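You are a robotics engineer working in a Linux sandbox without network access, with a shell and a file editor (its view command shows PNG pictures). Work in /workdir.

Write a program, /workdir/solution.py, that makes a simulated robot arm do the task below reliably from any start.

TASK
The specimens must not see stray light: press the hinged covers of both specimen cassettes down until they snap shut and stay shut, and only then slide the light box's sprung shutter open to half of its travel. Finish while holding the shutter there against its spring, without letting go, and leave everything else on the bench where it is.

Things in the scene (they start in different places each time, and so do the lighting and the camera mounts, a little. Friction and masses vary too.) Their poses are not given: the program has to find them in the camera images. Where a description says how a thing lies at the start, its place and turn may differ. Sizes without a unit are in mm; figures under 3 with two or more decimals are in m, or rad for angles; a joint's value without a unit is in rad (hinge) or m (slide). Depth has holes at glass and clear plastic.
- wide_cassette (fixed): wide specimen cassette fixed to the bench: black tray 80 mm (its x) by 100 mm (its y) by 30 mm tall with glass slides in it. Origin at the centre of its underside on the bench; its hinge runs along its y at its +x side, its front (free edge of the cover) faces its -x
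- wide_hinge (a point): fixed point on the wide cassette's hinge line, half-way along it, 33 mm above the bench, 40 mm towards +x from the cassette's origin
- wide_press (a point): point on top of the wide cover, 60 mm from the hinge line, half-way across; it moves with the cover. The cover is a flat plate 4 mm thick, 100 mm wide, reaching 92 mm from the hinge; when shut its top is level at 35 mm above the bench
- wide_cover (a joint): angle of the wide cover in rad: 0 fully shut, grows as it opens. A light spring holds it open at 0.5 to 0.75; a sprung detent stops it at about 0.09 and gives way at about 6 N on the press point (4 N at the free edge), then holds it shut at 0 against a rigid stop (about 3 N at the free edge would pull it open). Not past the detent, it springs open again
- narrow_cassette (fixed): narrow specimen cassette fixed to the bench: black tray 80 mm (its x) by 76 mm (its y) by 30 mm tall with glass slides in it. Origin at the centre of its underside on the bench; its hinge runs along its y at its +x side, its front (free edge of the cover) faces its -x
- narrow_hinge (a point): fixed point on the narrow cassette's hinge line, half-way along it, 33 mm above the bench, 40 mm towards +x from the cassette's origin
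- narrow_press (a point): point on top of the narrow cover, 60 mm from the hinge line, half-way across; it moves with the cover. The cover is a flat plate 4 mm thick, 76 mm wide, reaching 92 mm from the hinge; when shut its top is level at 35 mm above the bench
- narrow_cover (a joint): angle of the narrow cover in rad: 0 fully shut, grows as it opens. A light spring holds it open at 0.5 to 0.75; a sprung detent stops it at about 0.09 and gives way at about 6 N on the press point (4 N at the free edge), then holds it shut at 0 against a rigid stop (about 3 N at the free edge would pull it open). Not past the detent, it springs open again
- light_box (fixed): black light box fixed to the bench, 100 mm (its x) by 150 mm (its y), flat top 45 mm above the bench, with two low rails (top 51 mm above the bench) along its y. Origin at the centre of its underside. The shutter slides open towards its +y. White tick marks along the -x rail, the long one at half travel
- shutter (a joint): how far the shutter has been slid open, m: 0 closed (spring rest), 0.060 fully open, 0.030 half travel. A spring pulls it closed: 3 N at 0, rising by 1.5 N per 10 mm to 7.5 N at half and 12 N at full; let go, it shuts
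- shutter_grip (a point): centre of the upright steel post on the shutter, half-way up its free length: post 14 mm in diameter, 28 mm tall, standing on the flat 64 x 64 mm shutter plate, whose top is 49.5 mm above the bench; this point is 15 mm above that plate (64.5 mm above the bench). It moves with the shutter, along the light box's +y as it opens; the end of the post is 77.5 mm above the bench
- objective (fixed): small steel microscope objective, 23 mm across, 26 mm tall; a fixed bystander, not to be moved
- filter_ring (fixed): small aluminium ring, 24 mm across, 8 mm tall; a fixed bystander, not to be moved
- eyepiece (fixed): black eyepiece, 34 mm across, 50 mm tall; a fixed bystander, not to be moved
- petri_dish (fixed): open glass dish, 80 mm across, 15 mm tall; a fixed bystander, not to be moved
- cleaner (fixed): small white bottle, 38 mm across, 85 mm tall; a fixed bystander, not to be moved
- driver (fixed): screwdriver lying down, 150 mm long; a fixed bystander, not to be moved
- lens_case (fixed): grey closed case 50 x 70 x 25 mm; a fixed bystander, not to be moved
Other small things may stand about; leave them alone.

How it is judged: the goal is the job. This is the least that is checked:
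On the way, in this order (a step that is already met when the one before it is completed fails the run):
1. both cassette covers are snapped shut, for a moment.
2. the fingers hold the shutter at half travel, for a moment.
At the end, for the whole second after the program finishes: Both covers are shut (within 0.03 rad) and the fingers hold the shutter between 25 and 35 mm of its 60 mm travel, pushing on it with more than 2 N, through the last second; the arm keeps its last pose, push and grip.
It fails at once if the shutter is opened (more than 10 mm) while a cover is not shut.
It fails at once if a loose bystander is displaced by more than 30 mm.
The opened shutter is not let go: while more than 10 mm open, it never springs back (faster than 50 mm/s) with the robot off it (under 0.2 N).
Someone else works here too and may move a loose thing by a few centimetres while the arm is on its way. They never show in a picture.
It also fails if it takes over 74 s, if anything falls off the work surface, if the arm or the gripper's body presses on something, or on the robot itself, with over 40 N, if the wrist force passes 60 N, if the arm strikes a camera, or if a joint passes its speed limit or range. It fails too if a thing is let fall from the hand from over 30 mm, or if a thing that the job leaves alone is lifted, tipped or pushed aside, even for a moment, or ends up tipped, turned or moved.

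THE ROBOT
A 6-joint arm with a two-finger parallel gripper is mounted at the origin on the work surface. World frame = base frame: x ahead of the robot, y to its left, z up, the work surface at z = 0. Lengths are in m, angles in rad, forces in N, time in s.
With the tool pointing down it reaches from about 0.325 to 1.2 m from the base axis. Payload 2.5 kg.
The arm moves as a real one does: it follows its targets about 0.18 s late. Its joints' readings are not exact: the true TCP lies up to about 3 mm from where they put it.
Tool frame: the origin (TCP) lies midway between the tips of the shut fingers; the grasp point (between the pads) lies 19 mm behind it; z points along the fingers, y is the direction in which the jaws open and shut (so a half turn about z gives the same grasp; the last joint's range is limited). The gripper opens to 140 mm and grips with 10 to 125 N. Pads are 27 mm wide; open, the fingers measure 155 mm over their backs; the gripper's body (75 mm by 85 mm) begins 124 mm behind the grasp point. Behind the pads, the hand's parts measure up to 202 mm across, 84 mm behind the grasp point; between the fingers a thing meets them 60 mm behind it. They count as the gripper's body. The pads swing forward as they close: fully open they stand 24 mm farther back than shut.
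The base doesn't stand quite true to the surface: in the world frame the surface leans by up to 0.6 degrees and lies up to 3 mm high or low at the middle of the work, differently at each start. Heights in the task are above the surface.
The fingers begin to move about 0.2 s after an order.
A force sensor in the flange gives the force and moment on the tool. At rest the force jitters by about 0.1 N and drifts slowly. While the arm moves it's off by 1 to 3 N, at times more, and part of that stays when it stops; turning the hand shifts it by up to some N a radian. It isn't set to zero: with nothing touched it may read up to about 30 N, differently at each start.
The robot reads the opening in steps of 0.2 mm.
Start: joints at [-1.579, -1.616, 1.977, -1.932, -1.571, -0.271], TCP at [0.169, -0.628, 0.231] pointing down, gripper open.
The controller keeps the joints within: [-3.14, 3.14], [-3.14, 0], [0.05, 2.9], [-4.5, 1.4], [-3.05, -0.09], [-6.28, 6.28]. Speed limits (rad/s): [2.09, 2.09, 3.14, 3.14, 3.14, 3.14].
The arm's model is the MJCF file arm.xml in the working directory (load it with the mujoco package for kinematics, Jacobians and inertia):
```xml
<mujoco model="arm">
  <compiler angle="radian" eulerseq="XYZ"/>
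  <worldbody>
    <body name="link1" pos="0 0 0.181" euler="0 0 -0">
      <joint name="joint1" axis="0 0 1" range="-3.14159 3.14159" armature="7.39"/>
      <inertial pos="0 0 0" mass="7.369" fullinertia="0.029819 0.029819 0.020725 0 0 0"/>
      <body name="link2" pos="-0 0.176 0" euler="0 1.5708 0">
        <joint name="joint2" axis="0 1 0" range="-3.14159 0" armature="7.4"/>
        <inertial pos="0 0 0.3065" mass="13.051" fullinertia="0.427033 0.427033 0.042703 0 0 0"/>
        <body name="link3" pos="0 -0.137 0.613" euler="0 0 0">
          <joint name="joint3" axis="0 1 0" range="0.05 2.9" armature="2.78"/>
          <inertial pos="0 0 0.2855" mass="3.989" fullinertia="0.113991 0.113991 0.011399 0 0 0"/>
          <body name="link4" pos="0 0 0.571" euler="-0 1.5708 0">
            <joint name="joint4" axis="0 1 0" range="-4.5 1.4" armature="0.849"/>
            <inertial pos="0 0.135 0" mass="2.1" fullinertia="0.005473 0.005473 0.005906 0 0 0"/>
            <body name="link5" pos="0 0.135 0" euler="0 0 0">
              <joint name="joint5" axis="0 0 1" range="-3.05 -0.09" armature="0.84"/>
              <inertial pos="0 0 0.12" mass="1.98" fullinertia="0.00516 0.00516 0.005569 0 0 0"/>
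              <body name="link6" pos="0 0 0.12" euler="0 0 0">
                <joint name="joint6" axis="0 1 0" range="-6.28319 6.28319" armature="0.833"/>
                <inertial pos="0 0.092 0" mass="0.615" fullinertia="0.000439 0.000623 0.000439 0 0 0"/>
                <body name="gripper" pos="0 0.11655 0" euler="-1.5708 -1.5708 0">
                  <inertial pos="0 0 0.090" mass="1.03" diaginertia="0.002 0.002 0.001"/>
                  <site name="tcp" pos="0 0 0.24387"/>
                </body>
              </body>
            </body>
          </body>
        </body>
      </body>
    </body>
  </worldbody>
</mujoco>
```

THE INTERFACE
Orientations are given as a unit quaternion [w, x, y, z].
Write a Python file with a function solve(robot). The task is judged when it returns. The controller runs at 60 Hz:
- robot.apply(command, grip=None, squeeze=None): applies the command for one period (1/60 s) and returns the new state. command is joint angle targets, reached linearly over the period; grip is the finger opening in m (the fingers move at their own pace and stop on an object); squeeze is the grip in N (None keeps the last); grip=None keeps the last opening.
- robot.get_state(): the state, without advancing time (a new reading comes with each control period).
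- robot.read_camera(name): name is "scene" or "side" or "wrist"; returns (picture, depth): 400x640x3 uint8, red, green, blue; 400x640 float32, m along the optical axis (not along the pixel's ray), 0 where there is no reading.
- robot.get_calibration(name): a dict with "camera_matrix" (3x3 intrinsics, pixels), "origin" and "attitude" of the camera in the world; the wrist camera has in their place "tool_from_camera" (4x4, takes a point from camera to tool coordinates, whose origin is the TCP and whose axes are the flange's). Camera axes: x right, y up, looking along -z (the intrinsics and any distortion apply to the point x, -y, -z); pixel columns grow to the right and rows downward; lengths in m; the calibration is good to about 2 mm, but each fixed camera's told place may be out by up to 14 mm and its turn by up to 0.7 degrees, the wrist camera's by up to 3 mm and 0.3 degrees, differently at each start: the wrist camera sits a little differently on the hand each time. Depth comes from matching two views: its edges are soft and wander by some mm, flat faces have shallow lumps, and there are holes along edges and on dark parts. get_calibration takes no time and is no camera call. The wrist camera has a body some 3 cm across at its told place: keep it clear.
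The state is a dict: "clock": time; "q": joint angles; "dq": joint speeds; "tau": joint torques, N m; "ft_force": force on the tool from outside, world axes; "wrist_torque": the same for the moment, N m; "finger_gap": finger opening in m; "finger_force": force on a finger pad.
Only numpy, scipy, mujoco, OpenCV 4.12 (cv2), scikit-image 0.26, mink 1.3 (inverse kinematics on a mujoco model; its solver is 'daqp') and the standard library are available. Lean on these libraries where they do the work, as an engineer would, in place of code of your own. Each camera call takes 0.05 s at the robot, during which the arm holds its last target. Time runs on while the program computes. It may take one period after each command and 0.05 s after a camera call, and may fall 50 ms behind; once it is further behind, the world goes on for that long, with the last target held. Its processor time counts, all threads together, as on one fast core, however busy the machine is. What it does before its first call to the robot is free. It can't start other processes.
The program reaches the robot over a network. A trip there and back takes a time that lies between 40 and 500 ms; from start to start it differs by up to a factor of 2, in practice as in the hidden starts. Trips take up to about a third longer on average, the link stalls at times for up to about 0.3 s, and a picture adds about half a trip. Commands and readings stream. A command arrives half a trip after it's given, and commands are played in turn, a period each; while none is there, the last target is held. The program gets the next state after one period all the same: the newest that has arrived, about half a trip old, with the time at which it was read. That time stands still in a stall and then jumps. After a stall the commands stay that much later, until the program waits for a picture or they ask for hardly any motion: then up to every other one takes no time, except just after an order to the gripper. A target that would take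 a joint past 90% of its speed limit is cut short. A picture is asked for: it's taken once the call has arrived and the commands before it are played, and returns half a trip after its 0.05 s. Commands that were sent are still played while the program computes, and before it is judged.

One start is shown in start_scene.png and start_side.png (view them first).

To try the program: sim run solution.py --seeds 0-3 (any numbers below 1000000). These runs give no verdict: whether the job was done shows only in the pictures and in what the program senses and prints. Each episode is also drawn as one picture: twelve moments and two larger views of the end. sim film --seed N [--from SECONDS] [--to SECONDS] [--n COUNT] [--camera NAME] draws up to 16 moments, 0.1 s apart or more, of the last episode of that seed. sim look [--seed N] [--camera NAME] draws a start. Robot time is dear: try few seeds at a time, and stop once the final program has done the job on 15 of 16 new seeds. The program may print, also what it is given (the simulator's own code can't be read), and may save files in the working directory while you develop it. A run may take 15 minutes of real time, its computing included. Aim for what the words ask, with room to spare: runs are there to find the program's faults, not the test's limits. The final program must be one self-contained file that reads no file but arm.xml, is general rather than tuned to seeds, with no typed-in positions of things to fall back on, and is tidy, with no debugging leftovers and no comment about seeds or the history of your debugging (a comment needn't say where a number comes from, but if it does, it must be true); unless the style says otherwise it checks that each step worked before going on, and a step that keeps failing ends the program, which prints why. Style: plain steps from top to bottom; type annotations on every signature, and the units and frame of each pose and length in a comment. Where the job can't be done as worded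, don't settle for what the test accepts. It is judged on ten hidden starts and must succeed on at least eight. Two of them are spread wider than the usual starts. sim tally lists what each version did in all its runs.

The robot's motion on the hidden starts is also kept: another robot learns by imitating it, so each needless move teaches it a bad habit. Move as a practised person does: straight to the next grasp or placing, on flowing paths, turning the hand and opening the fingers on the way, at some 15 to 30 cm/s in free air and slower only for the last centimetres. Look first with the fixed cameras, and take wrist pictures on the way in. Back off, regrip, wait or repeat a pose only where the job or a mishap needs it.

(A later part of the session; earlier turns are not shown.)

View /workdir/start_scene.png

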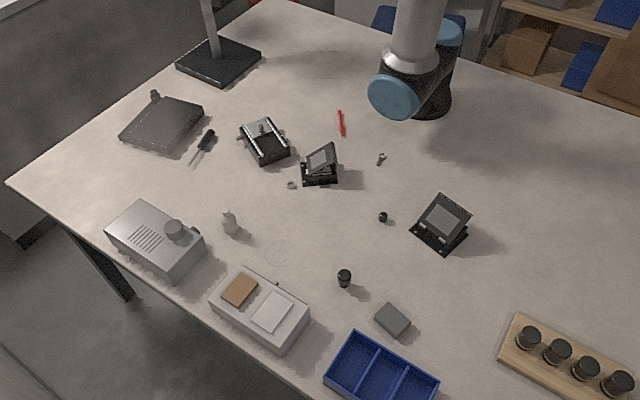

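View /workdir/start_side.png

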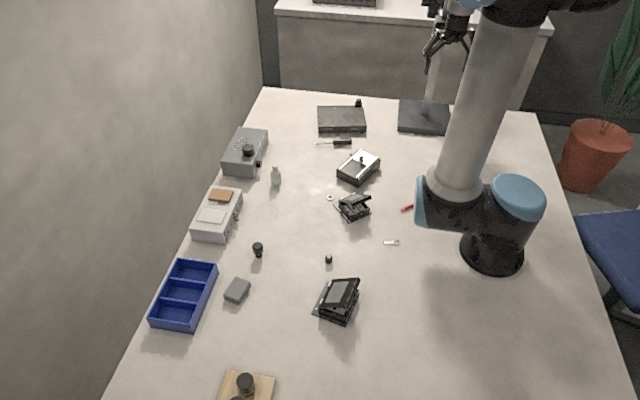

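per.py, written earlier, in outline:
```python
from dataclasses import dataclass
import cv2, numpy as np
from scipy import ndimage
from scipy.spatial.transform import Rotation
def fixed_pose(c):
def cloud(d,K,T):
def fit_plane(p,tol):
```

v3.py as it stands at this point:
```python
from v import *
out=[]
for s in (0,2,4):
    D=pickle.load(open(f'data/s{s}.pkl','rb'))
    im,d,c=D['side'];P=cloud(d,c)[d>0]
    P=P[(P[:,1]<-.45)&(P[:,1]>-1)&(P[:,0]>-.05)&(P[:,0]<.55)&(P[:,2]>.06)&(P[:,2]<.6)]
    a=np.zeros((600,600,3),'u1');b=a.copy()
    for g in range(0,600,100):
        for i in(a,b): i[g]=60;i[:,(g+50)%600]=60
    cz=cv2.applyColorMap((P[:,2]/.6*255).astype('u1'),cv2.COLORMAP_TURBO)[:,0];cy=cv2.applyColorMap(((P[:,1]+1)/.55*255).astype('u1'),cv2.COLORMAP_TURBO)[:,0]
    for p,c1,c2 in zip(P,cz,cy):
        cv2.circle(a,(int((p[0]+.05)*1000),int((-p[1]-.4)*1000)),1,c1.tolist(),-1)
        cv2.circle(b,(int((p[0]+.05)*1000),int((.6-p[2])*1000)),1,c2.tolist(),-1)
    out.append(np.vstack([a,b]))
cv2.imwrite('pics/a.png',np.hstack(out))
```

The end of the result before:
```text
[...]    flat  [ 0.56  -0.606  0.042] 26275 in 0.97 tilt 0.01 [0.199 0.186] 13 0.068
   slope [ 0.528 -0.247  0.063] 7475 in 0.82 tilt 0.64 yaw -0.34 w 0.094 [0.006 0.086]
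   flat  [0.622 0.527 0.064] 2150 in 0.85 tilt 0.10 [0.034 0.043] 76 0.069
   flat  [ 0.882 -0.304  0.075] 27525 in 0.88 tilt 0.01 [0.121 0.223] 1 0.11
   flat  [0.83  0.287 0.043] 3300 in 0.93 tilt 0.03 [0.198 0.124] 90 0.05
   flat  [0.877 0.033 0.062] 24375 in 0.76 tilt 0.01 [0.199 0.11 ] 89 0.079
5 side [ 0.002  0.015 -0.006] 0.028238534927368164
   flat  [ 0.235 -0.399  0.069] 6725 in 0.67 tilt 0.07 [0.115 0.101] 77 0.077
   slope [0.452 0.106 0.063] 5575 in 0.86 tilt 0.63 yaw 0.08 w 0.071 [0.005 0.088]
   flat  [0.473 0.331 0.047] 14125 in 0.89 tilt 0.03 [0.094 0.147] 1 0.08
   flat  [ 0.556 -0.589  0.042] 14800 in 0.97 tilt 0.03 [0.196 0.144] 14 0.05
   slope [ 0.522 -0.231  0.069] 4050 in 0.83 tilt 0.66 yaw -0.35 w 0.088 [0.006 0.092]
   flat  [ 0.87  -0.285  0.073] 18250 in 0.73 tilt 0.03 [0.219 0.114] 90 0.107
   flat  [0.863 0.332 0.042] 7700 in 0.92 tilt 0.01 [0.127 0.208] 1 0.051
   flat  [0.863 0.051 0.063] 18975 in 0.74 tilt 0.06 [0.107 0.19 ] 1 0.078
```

```bash
cd /workdir; cat > solution.py <<'E'
"""Snap both cassette covers shut, then slide the light box's shutter to half travel and hold it.

Lengths are in m, angles in rad, forces in N and times in s. "World" is the robot's base frame.
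A "height" is measured from the bench surface, a "z" from the world's origin. The tool always
points straight down, so a tool pose is a TCP position and a yaw (the heading of the tool's x).
"""
from collections.abc import Iterator
from dataclasses import dataclass
from typing import Any

import cv2
import mink
import mujoco
import numpy as np
from scipy import ndimage
from scipy.interpolate import BPoly
from scipy.spatial.transform import Rotation

PERIOD = 1 / 60  # s, one control period
UP = np.array([0.0, 0.0, 1.0])  # unit vector, world

# The cassettes.
SHUT_HEIGHT = 0.035  # m above the bench, top of a shut cover
COVER_LENGTH = 0.092  # m, hinge to free edge
COVER_WIDTHS = (0.076, 0.100)  # m, along the hinge
PRESS_RADIUS = 0.070  # m from the hinge, where the fingertips' leading edge meets the cover

# The light box.
BOX_SIZE = np.array([0.100, 0.150])  # m, along its x and y
POST_HEIGHT = 0.0775  # m above the bench, end of the post
GRIP_HEIGHT = 0.056  # m above the bench, fingertips while they hold the post
HALF_TRAVEL = 0.030  # m along the box's y

# The hand and its motion.
PAD_HALF_WIDTH = 0.0135  # m along the tool's x
HOVER_HEIGHT = 0.135  # m above the bench, TCP for a wrist picture
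FREE_SPEED = 0.30  # m/s
ACCELERATION = 0.7  # m/s^2
TURN_SPEED = 1.3  # rad/s


class StepFailed(Exception):
    """A step of the job could not be done; the message says why."""


@dataclass
class View:
    """One depth picture as points over the bench."""
    points: np.ndarray  # rows x columns x 3, m: world x, world y, height; NaN where unknown
    slope: np.ndarray  # rows x columns, rad from level
    bench: np.ndarray  # the bench's plane, m, world: z = bench . (x, y, 1)

    def on_bench(self, xy: np.ndarray) -> np.ndarray:
        """The point of the bench (m, world) at xy (m, world)."""
        return np.append(xy, self.bench @ np.append(xy, 1.0))


@dataclass
class Cover:
    """An open cassette cover."""
    foot: np.ndarray  # m, world: the point of the bench under the middle of the hinge
    yaw: float  # rad, world: heading of the cassette's x
    angle: float  # rad, how far it stands open
    misfit: float  # m, how far its measured size is from a cover's

    def tcp(self, angle: float) -> np.ndarray:
        """The TCP (m, world) at which the shut fingertips hold this cover at an angle (rad)."""
        reach = PRESS_RADIUS * np.cos(angle) - PAD_HALF_WIDTH
        return self.foot - reach * heading(self.yaw) + (SHUT_HEIGHT + PRESS_RADIUS * np.sin(angle)) * UP


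@dataclass
class Box:
    """The light box with its shutter closed."""
    foot: np.ndarray  # m, world: the point of the bench under the post
    yaw: float  # rad, world: heading in which the shutter opens
    misfit: float  # m, how far its measured size is from the light box's


def heading(yaw: float) -> np.ndarray:
    """The level unit vector (world) with a yaw (rad, world)."""
    return np.array([np.cos(yaw), np.sin(yaw), 0.0])


def nearest_turn(yaw: float, near: float, period: float) -> float:
    """The angle closest to `near` that differs from `yaw` by whole periods (all rad)."""
    return near + (yaw - near + period / 2) % period - period / 2


class Arm:
    """Streams tool poses to the robot and keeps its newest state."""

    def __init__(self, robot: Any) -> None:
        self.robot = robot
        model = mujoco.MjModel.from_xml_path("arm.xml")
        self.ordered = mink.Configuration(model)
        self.sensed = mink.Configuration(model)
        self.task = mink.FrameTask("tcp", "site", position_cost=1.0, orientation_cost=1.0)
        self.limits = [mink.ConfigurationLimit(model)]
        self.state = robot.get_state()
        self.ordered.update(self.state["q"])
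        pose = self.sensed_pose()
        self.position = pose[:3, 3]  # m, world: the TCP last ordered
        self.yaw = float(np.arctan2(pose[1, 0], pose[0, 0]))  # rad, world: the yaw last ordered

    def sensed_pose(self) -> np.ndarray:
        """The tool's pose by the joint readings (4 x 4, m, world from tool)."""
        self.sensed.update(self.state["q"])
        return self.sensed.get_transform_frame_to_world("tcp", "site").as_matrix()

    def step(self, position: np.ndarray, yaw: float, grip: float | None = None) -> None:
        """Order a TCP (m, world), a yaw (rad, world) and a finger opening (m) for one period."""
        attitude = mink.SO3.from_rpy_radians(np.pi, 0.0, yaw)
        self.task.set_target(mink.SE3.from_rotation_and_translation(attitude, position))
        for _ in range(2):
            speed = mink.solve_ik(self.ordered, [self.task], PERIOD, "daqp", limits=self.limits)
            self.ordered.integrate_inplace(speed, PERIOD)
        if np.linalg.norm(self.task.compute_error(self.ordered)) > 0.005:
            raise StepFailed(f"the arm cannot reach {position.round(3)}")
        self.position, self.yaw = position, yaw
        self.state = self.robot.apply(self.ordered.q, grip, None if grip is None else 40.0)

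    def hold(self, duration: float) -> None:
        """Keep the pose for a duration (s)."""
        for _ in range(round(duration / PERIOD)):
            self.step(self.position, self.yaw)

    def move(self, guides: list[np.ndarray], yaw: float, speed: float = FREE_SPEED,
             grip: float | None = None) -> None:
        """Follow the Bezier curve on guide points (m, world) to a yaw (rad, world), from rest to rest.

        The TCP goes at up to `speed` (m/s); the fingers go to the opening `grip` (m) on the way.
        """
        curve = BPoly(np.array([self.position, *guides])[:, None], [0.0, 1.0])
        knots = np.linspace(0.0, 1.0, 400)
        along = np.append(0.0, np.cumsum(np.linalg.norm(np.diff(curve(knots), axis=0), axis=1)))  # m
        cruise = max(along[-1] / speed, abs(yaw - self.yaw) / TURN_SPEED, np.sqrt(along[-1] / ACCELERATION), 0.1)  # s
        ramp = max(along[-1] / cruise / ACCELERATION, 0.2)  # s
        pace = np.convolve(np.ones(round(cruise / PERIOD)), np.hanning(round(1.3 * ramp / PERIOD))[1:-1])
        first_yaw = self.yaw
        for tick, share in enumerate(np.cumsum(pace) / pace.sum()):
            self.step(curve(np.interp(share * along[-1], along, knots)), first_yaw + share * (yaw - first_yaw),
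                      grip if tick == len(pace) // 4 else None)


def fit_plane(points: np.ndarray, tolerance: float) -> np.ndarray:
    """The plane z = plane . (x, y, 1) that most points (m) lie within a tolerance (m) of."""
    terms = np.column_stack([points[:, :2], np.ones(len(points))])
    triples = np.random.default_rng(0).integers(len(points), size=(60, 3))
    trials = (np.linalg.pinv(terms[triples]) @ points[triples, 2:])[..., 0]
    plane = trials[np.argmax((abs(terms @ trials.T - points[:, 2:]) < tolerance).sum(axis=0))]
    for _ in range(3):
        close = abs(terms @ plane - points[:, 2]) < tolerance
        plane = np.linalg.lstsq(terms[close], points[close, 2], rcond=None)[0]
    return plane


def make_view(depth: np.ndarray, matrix: np.ndarray, pose: np.ndarray) -> View:
    """Turn a depth picture (m) into a view, given intrinsics and a pose (m, world from camera)."""
    known = (depth > 0).astype(np.float32)
    weight = cv2.GaussianBlur(known, (0, 0), 1.2)
    depth = cv2.GaussianBlur(depth, (0, 0), 1.2) / np.where(weight > 0.25, weight, np.nan)
    row, column = np.indices(depth.shape)
    rays = np.dstack([(column - matrix[0, 2]) / matrix[0, 0], (matrix[1, 2] - row) / matrix[1, 1],
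                      -np.ones(depth.shape)])
    points = (rays * depth[..., None]) @ pose[:3, :3].T + pose[:3, 3]  # m, world
    sample = points[::6, ::6]
    sample = sample[abs(sample[..., 2]) < 0.04]
    if len(sample) < 300:
        raise StepFailed("a camera does not see the bench")
    bench = fit_plane(sample, 0.004)
    points[..., 2] -= points[..., :2] @ bench[:2] + bench[2]
    normals = np.cross(np.gradient(points, axis=0), np.gradient(points, axis=1))
    return View(points, np.arctan2(np.hypot(normals[..., 0], normals[..., 1]), abs(normals[..., 2])), bench)


def look(arm: Arm, camera: str) -> View:
    """Take a picture with a camera. For the wrist camera the arm must have come to rest."""
    depth = arm.robot.read_camera(camera)[1]
    arm.state = arm.robot.get_state()
    calibration = arm.robot.get_calibration(camera)
    if camera == "wrist":
        pose = arm.sensed_pose() @ calibration["tool_from_camera"]  # m, world from camera
    else:
        pose = np.eye(4)
        pose[:3, :3] = Rotation.from_quat(calibration["attitude"], scalar_first=True).as_matrix()
        pose[:3, 3] = calibration["origin"]
    return make_view(depth, calibration["camera_matrix"], pose)


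def patches(view: View, mask: np.ndarray) -> Iterator[np.ndarray]:
    """The view's points (m) in each sizeable connected part of a pixel mask."""
    labels = ndimage.label(ndimage.binary_opening(mask))[0]
    for label, window in enumerate(ndimage.find_objects(labels), start=1):
        points = view.points[window][labels[window] == label]
        if len(points) >= 60:
            yield points


def find_covers(view: View) -> list[Cover]:
    """The sloping plates that have a cover's size, best fit first."""
    height = view.points[..., 2]
    raised = (height > 0.040) & (height < 0.115)
    raised_points = view.points[raised]
    covers = []
    for patch in patches(view, raised & (view.slope > 0.3) & (view.slope < 0.95)):
        if np.ptp(patch[:, 2]) < 0.02:
            continue
        plane = fit_plane(patch[::1 + len(patch) // 2000], 0.003)
        angle, yaw = np.arctan(np.hypot(*plane[:2])), np.arctan2(-plane[1], -plane[0])
        middle = np.median(patch[:, :2], axis=0)  # m, world
        near = raised_points[np.linalg.norm(raised_points[:, :2] - middle, axis=1) < 0.075]
        plate = near[abs(near[:, :2] @ plane[:2] + plane[2] - near[:, 2]) < 0.004]
        if not 0.35 < angle < 0.9 or len(plate) < max(60, 0.5 * len(near)):
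            continue
        forward, across = heading(yaw)[:2], heading(yaw + np.pi / 2)[:2]
        sides = np.percentile(plate[:, :2] @ across, [1, 99])  # m from the world's origin along `across`
        hinge = (plane[2] - SHUT_HEIGHT) / np.tan(angle)  # m from the world's origin along `forward`
        length = (hinge - np.percentile(plate[:, :2] @ forward, 1)) / np.cos(angle)  # m
        misfit = abs(length - COVER_LENGTH) + min(abs(np.ptp(sides) - width) for width in COVER_WIDTHS)
        if misfit < 0.03:
            covers.append(Cover(view.on_bench(hinge * forward + sides.mean() * across), yaw, angle, misfit))
    return sorted(covers, key=lambda cover: cover.misfit)


def find_boxes(view: View) -> list[Box]:
    """The level tops that have the light box's size and height and carry a post, best fit first."""
    height = view.points[..., 2]
    tall = view.points[(height > 0.060) & (height < 0.090)]
    boxes = []
    for patch in patches(view, (height > 0.037) & (height < 0.058) & (view.slope < 0.9)):
        centre, size, degrees = cv2.minAreaRect(patch[:, :2].astype(np.float32))
        misfit = abs(np.sort(size) - BOX_SIZE).sum()
        yaw = np.radians(degrees) + (np.pi / 2 if size[1] > size[0] else 0.0)
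        offsets = tall - np.append(centre, 0.0)
        post = tall[(abs(offsets @ heading(yaw)) < 0.06) & (abs(offsets @ heading(yaw + np.pi / 2)) < 0.025)]
        if misfit > 0.04 or len(post) < 3:
            continue
        top = np.median(post[post[:, 2] > np.percentile(post[:, 2], 95) - 0.004, :2], axis=0)  # m, world
        inward = centre - top
        yaw = nearest_turn(yaw, np.arctan2(inward[1], inward[0]), np.pi)
        boxes.append(Box(view.on_bench(top), yaw, misfit))
    return sorted(boxes, key=lambda box: box.misfit)
E
cat > t1.py <<'E'
from solution import *
from per import fixed_pose
import pickle,time
np.set_printoptions(precision=3,suppress=True)
for s in range(6):
    D=pickle.load(open(f'data/s{s}.pkl','rb'))
    for n in('scene','side'):
        im,d,c=D[n];t=time.process_time();v=make_view(d,c['camera_matrix'],fixed_pose(c));t1=time.process_time();C=find_covers(v);B=find_boxes(v)
        print(s,n,'%.3f %.3f'%(t1-t,time.process_time()-t1))
        for c in C: print('   C',c.foot,'%.2f %.2f %.3f'%(c.yaw,c.angle,c.misfit))
        for c in B: print('   B',c.foot,'%.2f %.3f'%(c.yaw,c.misfit))
E
python t1.py
```

```text
0 scene 0.092 0.046
   C [ 0.603 -0.326  0.004] -0.75 0.50 0.013
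   C [0.516 0.14  0.011] -0.80 0.62 0.015
   B [ 0.482 -0.082  0.008] 1.48 0.006
0 side 0.055 0.031
   C [ 0.523  0.148 -0.007] -0.73 0.60 0.007
   C [ 0.601 -0.325 -0.013] -0.80 0.51 0.011
   B [ 0.488 -0.078 -0.009] 1.53 0.010
1 scene 0.051 0.081
   C [ 0.619 -0.082 -0.006] -0.22 0.61 0.019
   C [ 0.547  0.196 -0.004] -0.51 0.59 0.019
   B [ 0.471 -0.346 -0.007] 1.43 0.004
1 side 0.058 0.049
   C [ 0.539  0.196 -0.007] -0.36 0.60 0.010
   C [ 0.599 -0.091 -0.008] -0.25 0.67 0.019
   B [ 0.46  -0.357 -0.005] 1.49 0.021
2 scene 0.069 0.050
   C [ 0.508 -0.333 -0.017] -0.55 0.48 0.012
   C [ 0.641  0.272 -0.006] -0.09 0.60 0.019
   B [ 0.429  0.036 -0.011] 1.01 0.007
2 side 0.039 0.033
   C [ 0.511 -0.341 -0.012] -0.76 0.55 0.009
   C [ 0.661  0.273 -0.003] -0.11 0.63 0.011
   B [ 0.458  0.034 -0.008] 1.07 0.005
3 scene 0.035 0.054
   C [ 0.55  -0.09  -0.009] -0.34 0.57 0.011
   C [ 0.577  0.3   -0.009] 0.06 0.63 0.023
   B [ 0.597 -0.391 -0.008] 1.17 0.013
3 side 0.047 0.033
   C [ 0.544 -0.088  0.006] -0.38 0.62 0.006
   C [0.578 0.307 0.003] 0.15 0.62 0.007
   B [ 0.593 -0.389  0.008] 1.21 0.009
4 scene 0.038 0.046
   C [ 0.665 -0.149  0.013] -0.06 0.66 0.017
   C [0.562 0.252 0.013] 0.10 0.62 0.020
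   B [0.52  0.057 0.014] 1.34 0.001
4 side 0.035 0.032
   C [ 0.568  0.259 -0.007] 0.15 0.63 0.013
   C [ 0.675 -0.148 -0.01 ] -0.09 0.63 0.016
   B [ 0.523  0.057 -0.007] 1.38 0.012
5 scene 0.040 0.041
   C [ 0.563 -0.261  0.004] -0.35 0.64 0.016
   C [0.494 0.094 0.006] 0.09 0.66 0.024
   B [0.474 0.301 0.007] 1.59 0.015
5 side 0.038 0.031
   C [ 0.556 -0.255 -0.008] -0.37 0.69 0.013
   C [ 0.49   0.106 -0.003] 0.10 0.63 0.015
   B [ 0.471  0.309 -0.   ] 1.59 0.011
```

```bash
cd /workdir; sed -i 's/if misfit < 0.03:/if misfit < 0.04:/' solution.py
cat > wrap.txt <<'E'

import pickle as _pk
_solve=solve
class _R:
    def __init__(s,r): s.r=r; s.log=[]; s.pics=[]
    def get_state(s): return s.r.get_state()
    def get_calibration(s,n): return s.r.get_calibration(n)
    def apply(s,c,grip=None,squeeze=None):
        st=s.r.apply(c,grip,squeeze); s.log.append((np.array(c),grip,st)); return st
    def read_camera(s,n):
        o=s.r.read_camera(n); s.pics.append((n,o[0],o[1],s.r.get_calibration(n),s.r.get_state(),len(s.log))); return o
def solve(robot):
    r=_R(robot); k=int(abs(robot.get_calibration('scene')['origin'][0])*1e7)%100000
    try: _solve(r)
    finally:
        print('key',k); _pk.dump((r.log,r.pics),open(f'data/run_{k}.pkl','wb'))
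E
cat > exp.txt <<'E'

def solve(robot):
    np.set_printoptions(precision=4,suppress=True)
    arm=Arm(robot)
    v=look(arm,'scene'); C=sorted(find_covers(v)[:2],key=lambda c:c.foot[1]); B=find_boxes(v)[0]
    for c in C+[B]: c.foot[2]=0
    for i,c in enumerate(C):
        h=c.tcp(c.angle); h[2]=HOVER_HEIGHT
        g=arm.position+(np.array([0,.12,.03]) if i==0 else .16*UP)
        arm.move([g,h+.03*UP,h],c.yaw,grip=0.0); arm.hold(.2)
        w=find_covers(look(arm,'wrist')); print(c,w)
        c=min(w,key=lambda x:np.linalg.norm(x.foot-c.foot))
        arm.move([c.tcp(c.angle+.2),c.tcp(.5),c.tcp(.2)],c.yaw,.1); arm.hold(.5)
        f0=arm.state['ft_force'][2]; p=arm.position.copy()
        while arm.state['ft_force'][2]-f0<12 and p[2]>c.tcp(0)[2]-.008:
            p=p-UP*.003*PERIOD; arm.step(p,c.yaw)
        arm.hold(.5); print('end',arm.sensed_pose()[:3,3]-c.tcp(0),p-c.tcp(0),arm.state['ft_force'][2]-f0)
    h=B.foot+HOVER_HEIGHT*UP
    arm.move([arm.position+.16*UP,h+.03*UP,h],B.yaw-np.pi/2,grip=.045); arm.hold(.2)
    w=find_boxes(look(arm,'wrist')); print(B,w); look(arm,'scene');look(arm,'side')
    if not w: return
    B=w[0]
    arm.move([B.foot+.1*UP,B.foot+GRIP_HEIGHT*UP],B.yaw-np.pi/2,.1); arm.hold(.3); look(arm,'wrist')
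    robot.apply(arm.ordered.q,0.0,15.0); arm.hold(1.2); look(arm,'wrist')
    arm.move([arm.position+.03*heading(B.yaw)],arm.yaw,.03); arm.hold(.5); look(arm,'wrist')
E
cat solution.py exp.txt wrap.txt > exp.py; sim run exp.py --seeds 0-1
```

```text
seed 0: stopped at 23.97 s: the force at the wrist passed 60 N (23.97 s, 0.2 s of it while the program computed)
  peaks (forces smoothed over 0.04 s; joint_speed as a share of its limit): {'wrist_N': 65.62, 'joint_speed': 0.38}
  printed:
    Cover(foot=array([ 0.6031, -0.3263,  0.    ]), yaw=np.float64(-0.7532635452039256), angle=np.float64(0.5049643998046289), misfit=np.float64(0.012888970291327101)) [Cover(foot=array([ 0.6136, -0.3255, -0.0007]), yaw=np.float64(-0.6945309232257055), angle=np.float64(0.5271616591328846), misfit=np.float64(0.009989185194889047))]
    end [ 0.0012 -0.001  -0.0006] [ 0.0011 -0.0009 -0.0015] 28.917582378152844
    Cover(foot=array([0.516 , 0.1404, 0.    ]), yaw=np.float64(-0.8005639016943162), angle=np.float64(0.6232588498309436), misfit=np.float64(0.01495531773288622)) [Cover(foot=array([0.5264, 0.1391, 0.0021]), yaw=np.float64(-0.7317501868406734), angle=np.float64(0.620887169399461), misfit=np.float64(0.005603593009683605))]
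    end [ 0.0014 -0.0008 -0.0008] [ 0.001  -0.0009 -0.0016] 32.99836863411849
    Box(foot=array([ 0.4823, -0.0823,  0.    ]), yaw=np.float64(1.4807191639807105), misfit=np.float64(0.00641757994890213)) [Box(foot=array([ 0.4755, -0.1106,  0.0008]), yaw=np.float64(1.4952319271830428), misfit=np.float64(0.021873675286769867))]
    key 50351
seed 1: stopped at 25.58 s: the force at the wrist passed 60 N (25.58 s, 0.16 s of it while the program computed)
  peaks (forces smoothed over 0.04 s; joint_speed as a share of its limit): {'wrist_N': 63.96, 'joint_speed': 0.41}
  printed:
    Cover(foot=array([ 0.6191, -0.0822,  0.    ]), yaw=np.float64(-0.21653793258011095), angle=np.float64(0.6135227057285051), misfit=np.float64(0.018776054415842083)) [Cover(foot=array([ 0.5403,  0.1958, -0.0004]), yaw=np.float64(-0.4572131632225509), angle=np.float64(0.5586104872147768), misfit=np.float64(0.007121014448709412)), Cover(foot=array([ 0.6075, -0.0836, -0.0024]), yaw=np.float64(-0.19384121100322657), angle=np.float64(0.6299988103182703), misfit=np.float64(0.007740210478640236))]
    end [ 0.0015 -0.0004 -0.0003] [ 0.0014 -0.0003 -0.0009] 28.420774316226264
    Cover(foot=array([0.5473, 0.1959, 0.    ]), yaw=np.float64(-0.5115377376813569), angle=np.float64(0.586602329902138), misfit=np.float64(0.019151831207467843)) [Cover(foot=array([ 0.5411,  0.1953, -0.002 ]), yaw=np.float64(-0.45264756663511907), angle=np.float64(0.5617175530470848), misfit=np.float64(0.009249492898086506))]
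    end [ 0.0015 -0.0005 -0.0003] [ 0.0013 -0.0006 -0.001 ] 32.56377972103335
    Box(foot=array([ 0.4709, -0.3461,  0.    ]), yaw=np.float64(1.430258386594216), misfit=np.float64(0.004286591708660137)) [Box(foot=array([ 0.4492, -0.3161, -0.0004]), yaw=np.float64(-1.6543299696527038), misfit=np.float64(0.021872036159038544))]
    key 89654
seed 0 drawn, picture: /workdir/pics/film_8_0.png
seed 1 drawn, picture: /workdir/pics/film_8_1.png
2 run
```

```bash
cd /workdir; cat > lib.py <<'E'
from solution import *
from per import fixed_pose
import pickle,sys,glob
np.set_printoptions(precision=4,suppress=True,linewidth=200)
_c=mink.Configuration(mujoco.MjModel.from_xml_path('arm.xml'))
def fk(q): _c.update(q); return _c.get_transform_frame_to_world('tcp','site').as_matrix()
def load(k): return pickle.load(open(f'data/run_{k}.pkl','rb'))
def pose(p): return fk(p[4]['q'])@p[3]['tool_from_camera'] if p[0]=='wrist' else fixed_pose(p[3])
def view(p): return make_view(p[2],p[3]['camera_matrix'],pose(p))
def col(h):
    o=cv2.applyColorMap(np.clip(np.nan_to_num(h+.01)/.12*255,0,255).astype('u1'),cv2.COLORMAP_TURBO);o[np.isnan(h)]=0;return o
E
cat > t2.py <<'E'
from lib import *
rows=[]
for k in (50351,89654):
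    L,P=load(k)
    W=[p for p in P if p[0]=='wrist'][:3]
    rows.append(np.hstack([p[1][...,::-1] for p in W]))
    hs=[]
    for p in W:
        h=col(view(p).points[...,2]);h[p[2]==0]=0;hs.append(h)
    rows.append(np.hstack(hs))
cv2.imwrite('pics/a.png',np.vstack(rows))
L,P=load(50351);a=P[1][5];f0=L[a][2]['ft_force']
for i in range(a-30,P[2][5]-100,5):
    c,g,s=L[i];print(i,'%.3f'%s['clock'],'%.4f %.4f'%(fk(c)[2,3],fk(s['q'])[2,3]),'%.4f'%np.linalg.norm(fk(c)[:3,3]-fk(s['q'])[:3,3]),(s['ft_force']-f0).round(1),s['finger_gap'])
print(P[1][4]['clock'],fk(P[1][4]['q'])[:3,3]-fk(L[a-1][0])[:3,3])
E
python t2.py
```

View /workdir/pics/a.png

```text
122 2.300 0.1459 0.1735 0.0871 [0.1 1.8 1.2] 0.0
127 2.392 0.1397 0.1660 0.0713 [-0.2 -0.6 -0.8] 0.0
132 2.467 0.1359 0.1594 0.0540 [0.6 1.1 0.2] 0.0
137 2.542 0.1350 0.1527 0.0355 [-1.2  0.4  0.2] 0.0
142 2.633 0.1350 0.1452 0.0177 [ 1.   0.8 -0.2] 0.0
147 2.725 0.1350 0.1396 0.0073 [ 1.   1.3 -1.8] 0.0
152 3.050 0.1350 0.1351 0.0002 [0. 0. 0.] 0.0
157 3.142 0.1336 0.1350 0.0015 [0.1 0.1 0.1] 0.0
162 3.233 0.1278 0.1350 0.0075 [-0.2 -0.1 -0.5] 0.0
167 3.308 0.1199 0.1348 0.0154 [ 0. -0.  0.] 0.0
172 3.400 0.1119 0.1329 0.0218 [-0.7 -0.1  1.1] 0.0
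177 3.475 0.1038 0.1292 0.0261 [-0.3  0.5  0.5] 0.0
182 3.567 0.0956 0.1221 0.0271 [-0.2 -0.9  0.3] 0.0
187 3.633 0.0874 0.1162 0.0292 [-1.1 -0.2 -1.3] 0.0
192 3.733 0.0791 0.1068 0.0278 [-0.2  0.1  0.1] 0.0
197 3.808 0.0709 0.0995 0.0286 [ 0.1 -0.3 -0.5] 0.0
202 3.900 0.0629 0.0905 0.0278 [ 0.1 -0.7 -0.8] 0.0
207 3.975 0.0552 0.0831 0.0285 [-0.3 -0.3  0.1] 0.0
212 4.067 0.0496 0.0741 0.0256 [-0.1 -0.3  1.6] 0.0
217 4.150 0.0482 0.0661 0.0188 [-0.6 -0.2  0.9] 0.0
222 4.217 0.0482 0.0600 0.0124 [-0.1 -0.5  1.3] 0.0
227 4.300 0.0482 0.0538 0.0059 [-0.3 -0.1  0.3] 0.0
232 4.392 0.0482 0.0503 0.0021 [-0.4 -0.3 -0.1] 0.0
237 4.467 0.0482 0.0491 0.0010 [-0.1 -0.3 -0.3] 0.0
242 4.567 0.0482 0.0486 0.0004 [ 0.3 -0.6  0.5] 0.0
247 4.642 0.0482 0.0484 0.0003 [ 0.3 -0.8  0.8] 0.0
252 4.725 0.0480 0.0484 0.0004 [ 0.3 -0.5  0.5] 0.0
257 4.817 0.0478 0.0483 0.0006 [ 0.  -0.5  0.5] 0.0
262 4.892 0.0475 0.0483 0.0008 [ 0.1 -0.5  0.4] 0.0
267 4.983 0.0473 0.0481 0.0009 [-0.1 -0.2  0.5] 0.0
272 5.067 0.0470 0.0479 0.0009 [-0.4 -0.5  0.6] 0.0
277 5.125 0.0468 0.0478 0.0010 [-1.2 -0.3  0.6] 0.0
282 5.225 0.0465 0.0474 0.0009 [-0.7 -0.1  0.8] 0.0
287 5.308 0.0463 0.0472 0.0009 [-0.9 -0.1  0.6] 0.0
292 5.375 0.0460 0.0470 0.0010 [-1.   0.5  1. ] 0.0
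297 5.467 0.0458 0.0467 0.0009 [-1.1  0.3  1.1] -0.0
302 5.567 0.0455 0.0464 0.0009 [-1.2 -0.1  1.1] -0.0
307 5.633 0.0453 0.0462 0.0009 [-1.2  0.3  1.2] -0.0
312 5.717 0.0450 0.0460 0.0009 [-0.9  0.4  0.8] -0.0
317 5.808 0.0448 0.0457 0.0009 [-0.8  0.8  0.9] -0.0
322 5.900 0.0445 0.0454 0.0009 [-0.9  0.2  1.2] -0.0
327 5.983 0.0443 0.0452 0.0009 [-1.1  0.4  1.1] -0.0
332 6.050 0.0440 0.0450 0.0009 [-1.   0.2  1.2] -0.0
337 6.150 0.0438 0.0447 0.0009 [-0.7  0.3  0.9] -0.0
342 6.225 0.0435 0.0444 0.0009 [-1.1  0.3  0.7] -0.0
347 6.308 0.0433 0.0442 0.0009 [-1.2  0.4  0.7] -0.0
352 6.400 0.0430 0.0439 0.0009 [-1.   0.3  0.8] -0.0
357 6.483 0.0428 0.0437 0.0009 [-1.1  0.6  1. ] -0.0
362 6.567 0.0425 0.0434 0.0009 [-1.1  0.1  0.7] -0.0
367 6.633 0.0423 0.0432 0.0009 [-1.1  0.7  1.2] -0.0
372 6.733 0.0420 0.0429 0.0009 [-0.8  0.5  1.4] -0.0
377 6.800 0.0418 0.0427 0.0009 [-1.1  0.7  1.3] -0.0
382 6.892 0.0415 0.0424 0.0009 [-0.9  0.3  1.6] -0.0
387 6.983 0.0413 0.0421 0.0009 [-1.2  0.8  1.3] -0.0
392 7.050 0.0410 0.0420 0.0009 [-1.   0.4  1.3] -0.0
397 7.142 0.0408 0.0417 0.0009 [-1.   0.7  1.5] -0.0
402 7.233 0.0405 0.0414 0.0009 [-1.   1.   1.1] -0.0
407 7.308 0.0403 0.0412 0.0009 [-0.8  0.7  0.9] -0.0
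412 7.383 0.0400 0.0409 0.0009 [-0.8  0.3  1.2] -0.0
417 7.467 0.0398 0.0407 0.0009 [-1.1  0.4  1.1] -0.0
422 7.550 0.0395 0.0405 0.0009 [-0.9  0.7  1.3] -0.0
427 7.650 0.0393 0.0401 0.0009 [-1.1  0.6  1.4] -0.0
432 7.725 0.0390 0.0399 0.0009 [-1.8  1.2  2.3] -0.0
437 7.817 0.0388 0.0397 0.0009 [-2.2  2.3  4.2] -0.0
442 7.883 0.0385 0.0395 0.0010 [-3.   2.   5.8] 0.0
447 7.983 0.0383 0.0393 0.0010 [-4.   3.2  7.6] 0.0
452 8.058 0.0380 0.0391 0.0011 [-4.4  3.8  9. ] 0.0
457 8.142 0.0378 0.0389 0.0011 [-4.8  3.8  9.1] 0.0
462 8.225 0.0375 0.0386 0.0010 [-4.6  3.6  8.8] 0.0
467 8.317 0.0373 0.0383 0.0010 [-4.5  3.8  8. ] 0.0
472 8.383 0.0370 0.0380 0.0010 [-4.5  3.5  7. ] 0.0
477 8.483 0.0368 0.0377 0.0009 [-4.1  3.1  6.4] 0.0
482 8.550 0.0365 0.0375 0.0010 [-3.9  2.8  4.8] 0.0
487 8.633 0.0363 0.0372 0.0009 [-2.8  1.9  3.3] -0.0
492 8.725 0.0360 0.0369 0.0009 [-3.1  2.6  4.9] -0.0
497 8.808 0.0358 0.0366 0.0009 [-3.   2.2  4.3] -0.0
502 8.900 0.0355 0.0364 0.0009 [-2.3  1.5  2.6] -0.0
507 8.975 0.0353 0.0362 0.0009 [-1.8  0.9  2.4] -0.0
512 9.058 0.0350 0.0359 0.0009 [-1.6  0.9  1.4] -0.0
517 9.150 0.0348 0.0356 0.0009 [-1.2  0.6  1.4] -0.0
522 9.225 0.0345 0.0354 0.0009 [-1.1  0.1  0.7] -0.0
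527 9.317 0.0343 0.0351 0.0009 [-0.5 -0.1  0.1] -0.0
532 9.400 0.0340 0.0349 0.0009 [-0.3 -0.1  0.3] -0.0
537 9.450 0.0338 0.0347 0.0010 [-0.4  0.   0.2] -0.0
542 9.567 0.0335 0.0344 0.0009 [-0.8  0.4  2.3] 0.0
547 9.633 0.0333 0.0343 0.0010 [-2.3  1.8  5.5] 0.0
552 9.733 0.0330 0.0342 0.0012 [-4.5  3.2  9.7] 0.0
557 9.817 0.0328 0.0341 0.0013 [-6.1  4.6 13.7] 0.0
562 9.883 0.0328 0.0340 0.0012 [-7.7  5.4 17.2] 0.0
567 9.975 0.0328 0.0338 0.0010 [-10.5   7.5  22.8] 0.0
572 10.058 0.0328 0.0338 0.0009 [-11.8   9.5  27.2] 0.0
577 10.133 0.0328 0.0337 0.0009 [-13.    9.5  28.8] 0.0
582 10.225 0.0328 0.0337 0.0009 [-13.7  10.3  29.9] 0.0
587 10.308 0.0328 0.0337 0.0009 [-13.7   9.8  29.5] 0.0
592 10.375 0.0334 0.0337 0.0004 [-13.5  10.1  30.2] 0.0
597 10.475 0.0371 0.0337 0.0035 [-13.7   9.8  30.1] 0.0
602 10.550 0.0473 0.0337 0.0137 [-12.6   9.6  28. ] 0.0
607 10.650 0.0641 0.0345 0.0304 [-0.3 -0.3  0.2] 0.0
612 10.733 0.0834 0.0379 0.0492 [-0.1 -0.9 -1.3] 0.0
617 10.817 0.1002 0.0458 0.0651 [-0.8 -2.1 -1.5] 0.0
622 10.900 0.1135 0.0589 0.0758 [ 0.9 -2.1 -1.2] 0.0
627 10.967 0.1240 0.0719 0.0856 [ 0.4 -1.  -0.7] 0.0
632 11.067 0.1323 0.0918 0.0846 [ 0.9 -0.9 -0.6] 0.0
2.9917 [-0.0003 -0.0001  0.0002]
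```

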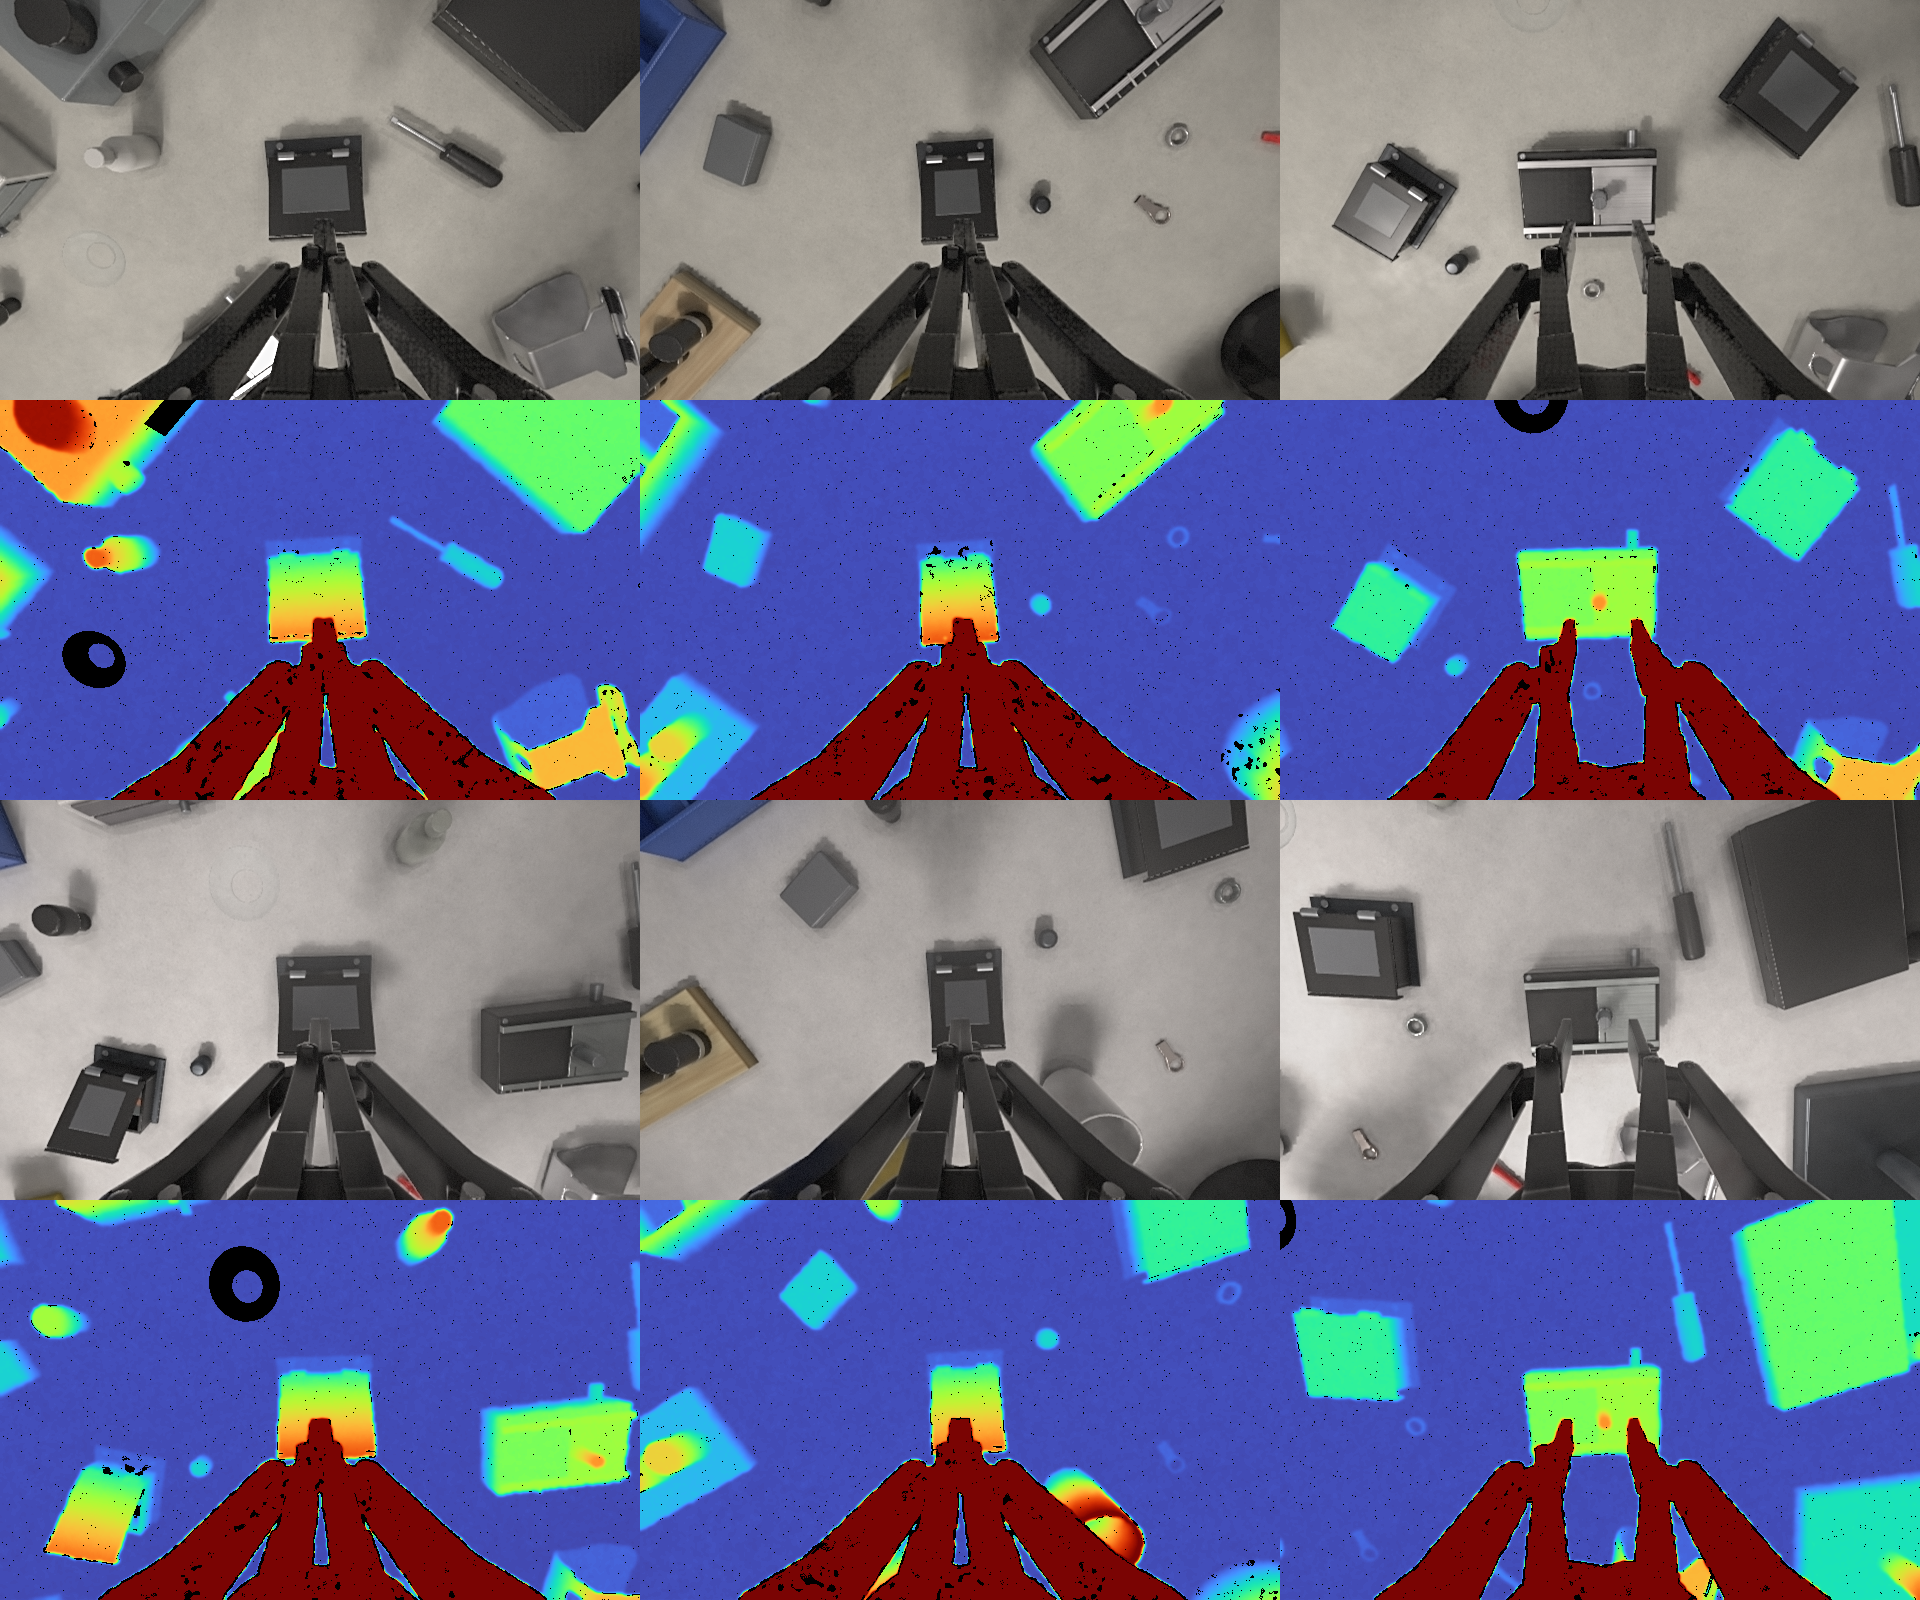

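```bash
cd /workdir; cat > t3.py <<'E'
from lib import *
for f in sorted(glob.glob('data/run_*')):
    L,P=pickle.load(open(f,'rb'));print(f)
    for p in P:
        if p[0]!='wrist':continue
        d=p[2];K=p[3]['camera_matrix'];T=p[3]['tool_from_camera'];r,c=np.indices(d.shape)
        X=(np.dstack([(c-K[0,2])/K[0,0],(K[1,2]-r)/K[1,1],-np.ones(d.shape)])*d[...,None])@T[:3,:3].T+T[:3,3]
        o=[]
        for lo,hi in((-.03,-.005),(-.06,-.015),(-.1,-.03)):
            q=X[(d>0)&(abs(X[...,0])<.025)&(X[...,2]>lo)&(X[...,2]<hi)&(abs(X[...,1])<.08)]
            o+=[np.percentile(q[:,1],[5,10,20,80,90,95]).mean()*1e3]
        print(np.round(o,2),p[4]['finger_gap'],(fk(p[4]['q'])-fk(L[p[5]-1][0]))[:3,3]*1e3)
E
python t3.py
```

```text
data/run_50351.pkl
[1.04 3.6  2.09] 0.0 [-0.2544 -0.0987  0.1835]
[2.38 2.44 1.86] 0.0 [ 0.0191 -0.1967  0.1297]
[1.49 2.93 2.49] 0.045056 [0.0048 0.0307 0.0206]
data/run_89654.pkl
[-1.46  0.78 -1.37] 0.0 [-0.2048 -0.1713  0.147 ]
[ 0.16  0.31 -1.25] 0.0 [-0.0064 -0.2478  0.175 ]
[-1.3   0.39 -1.18] 0.045056 [-0.0097  0.2275  0.0993]
```

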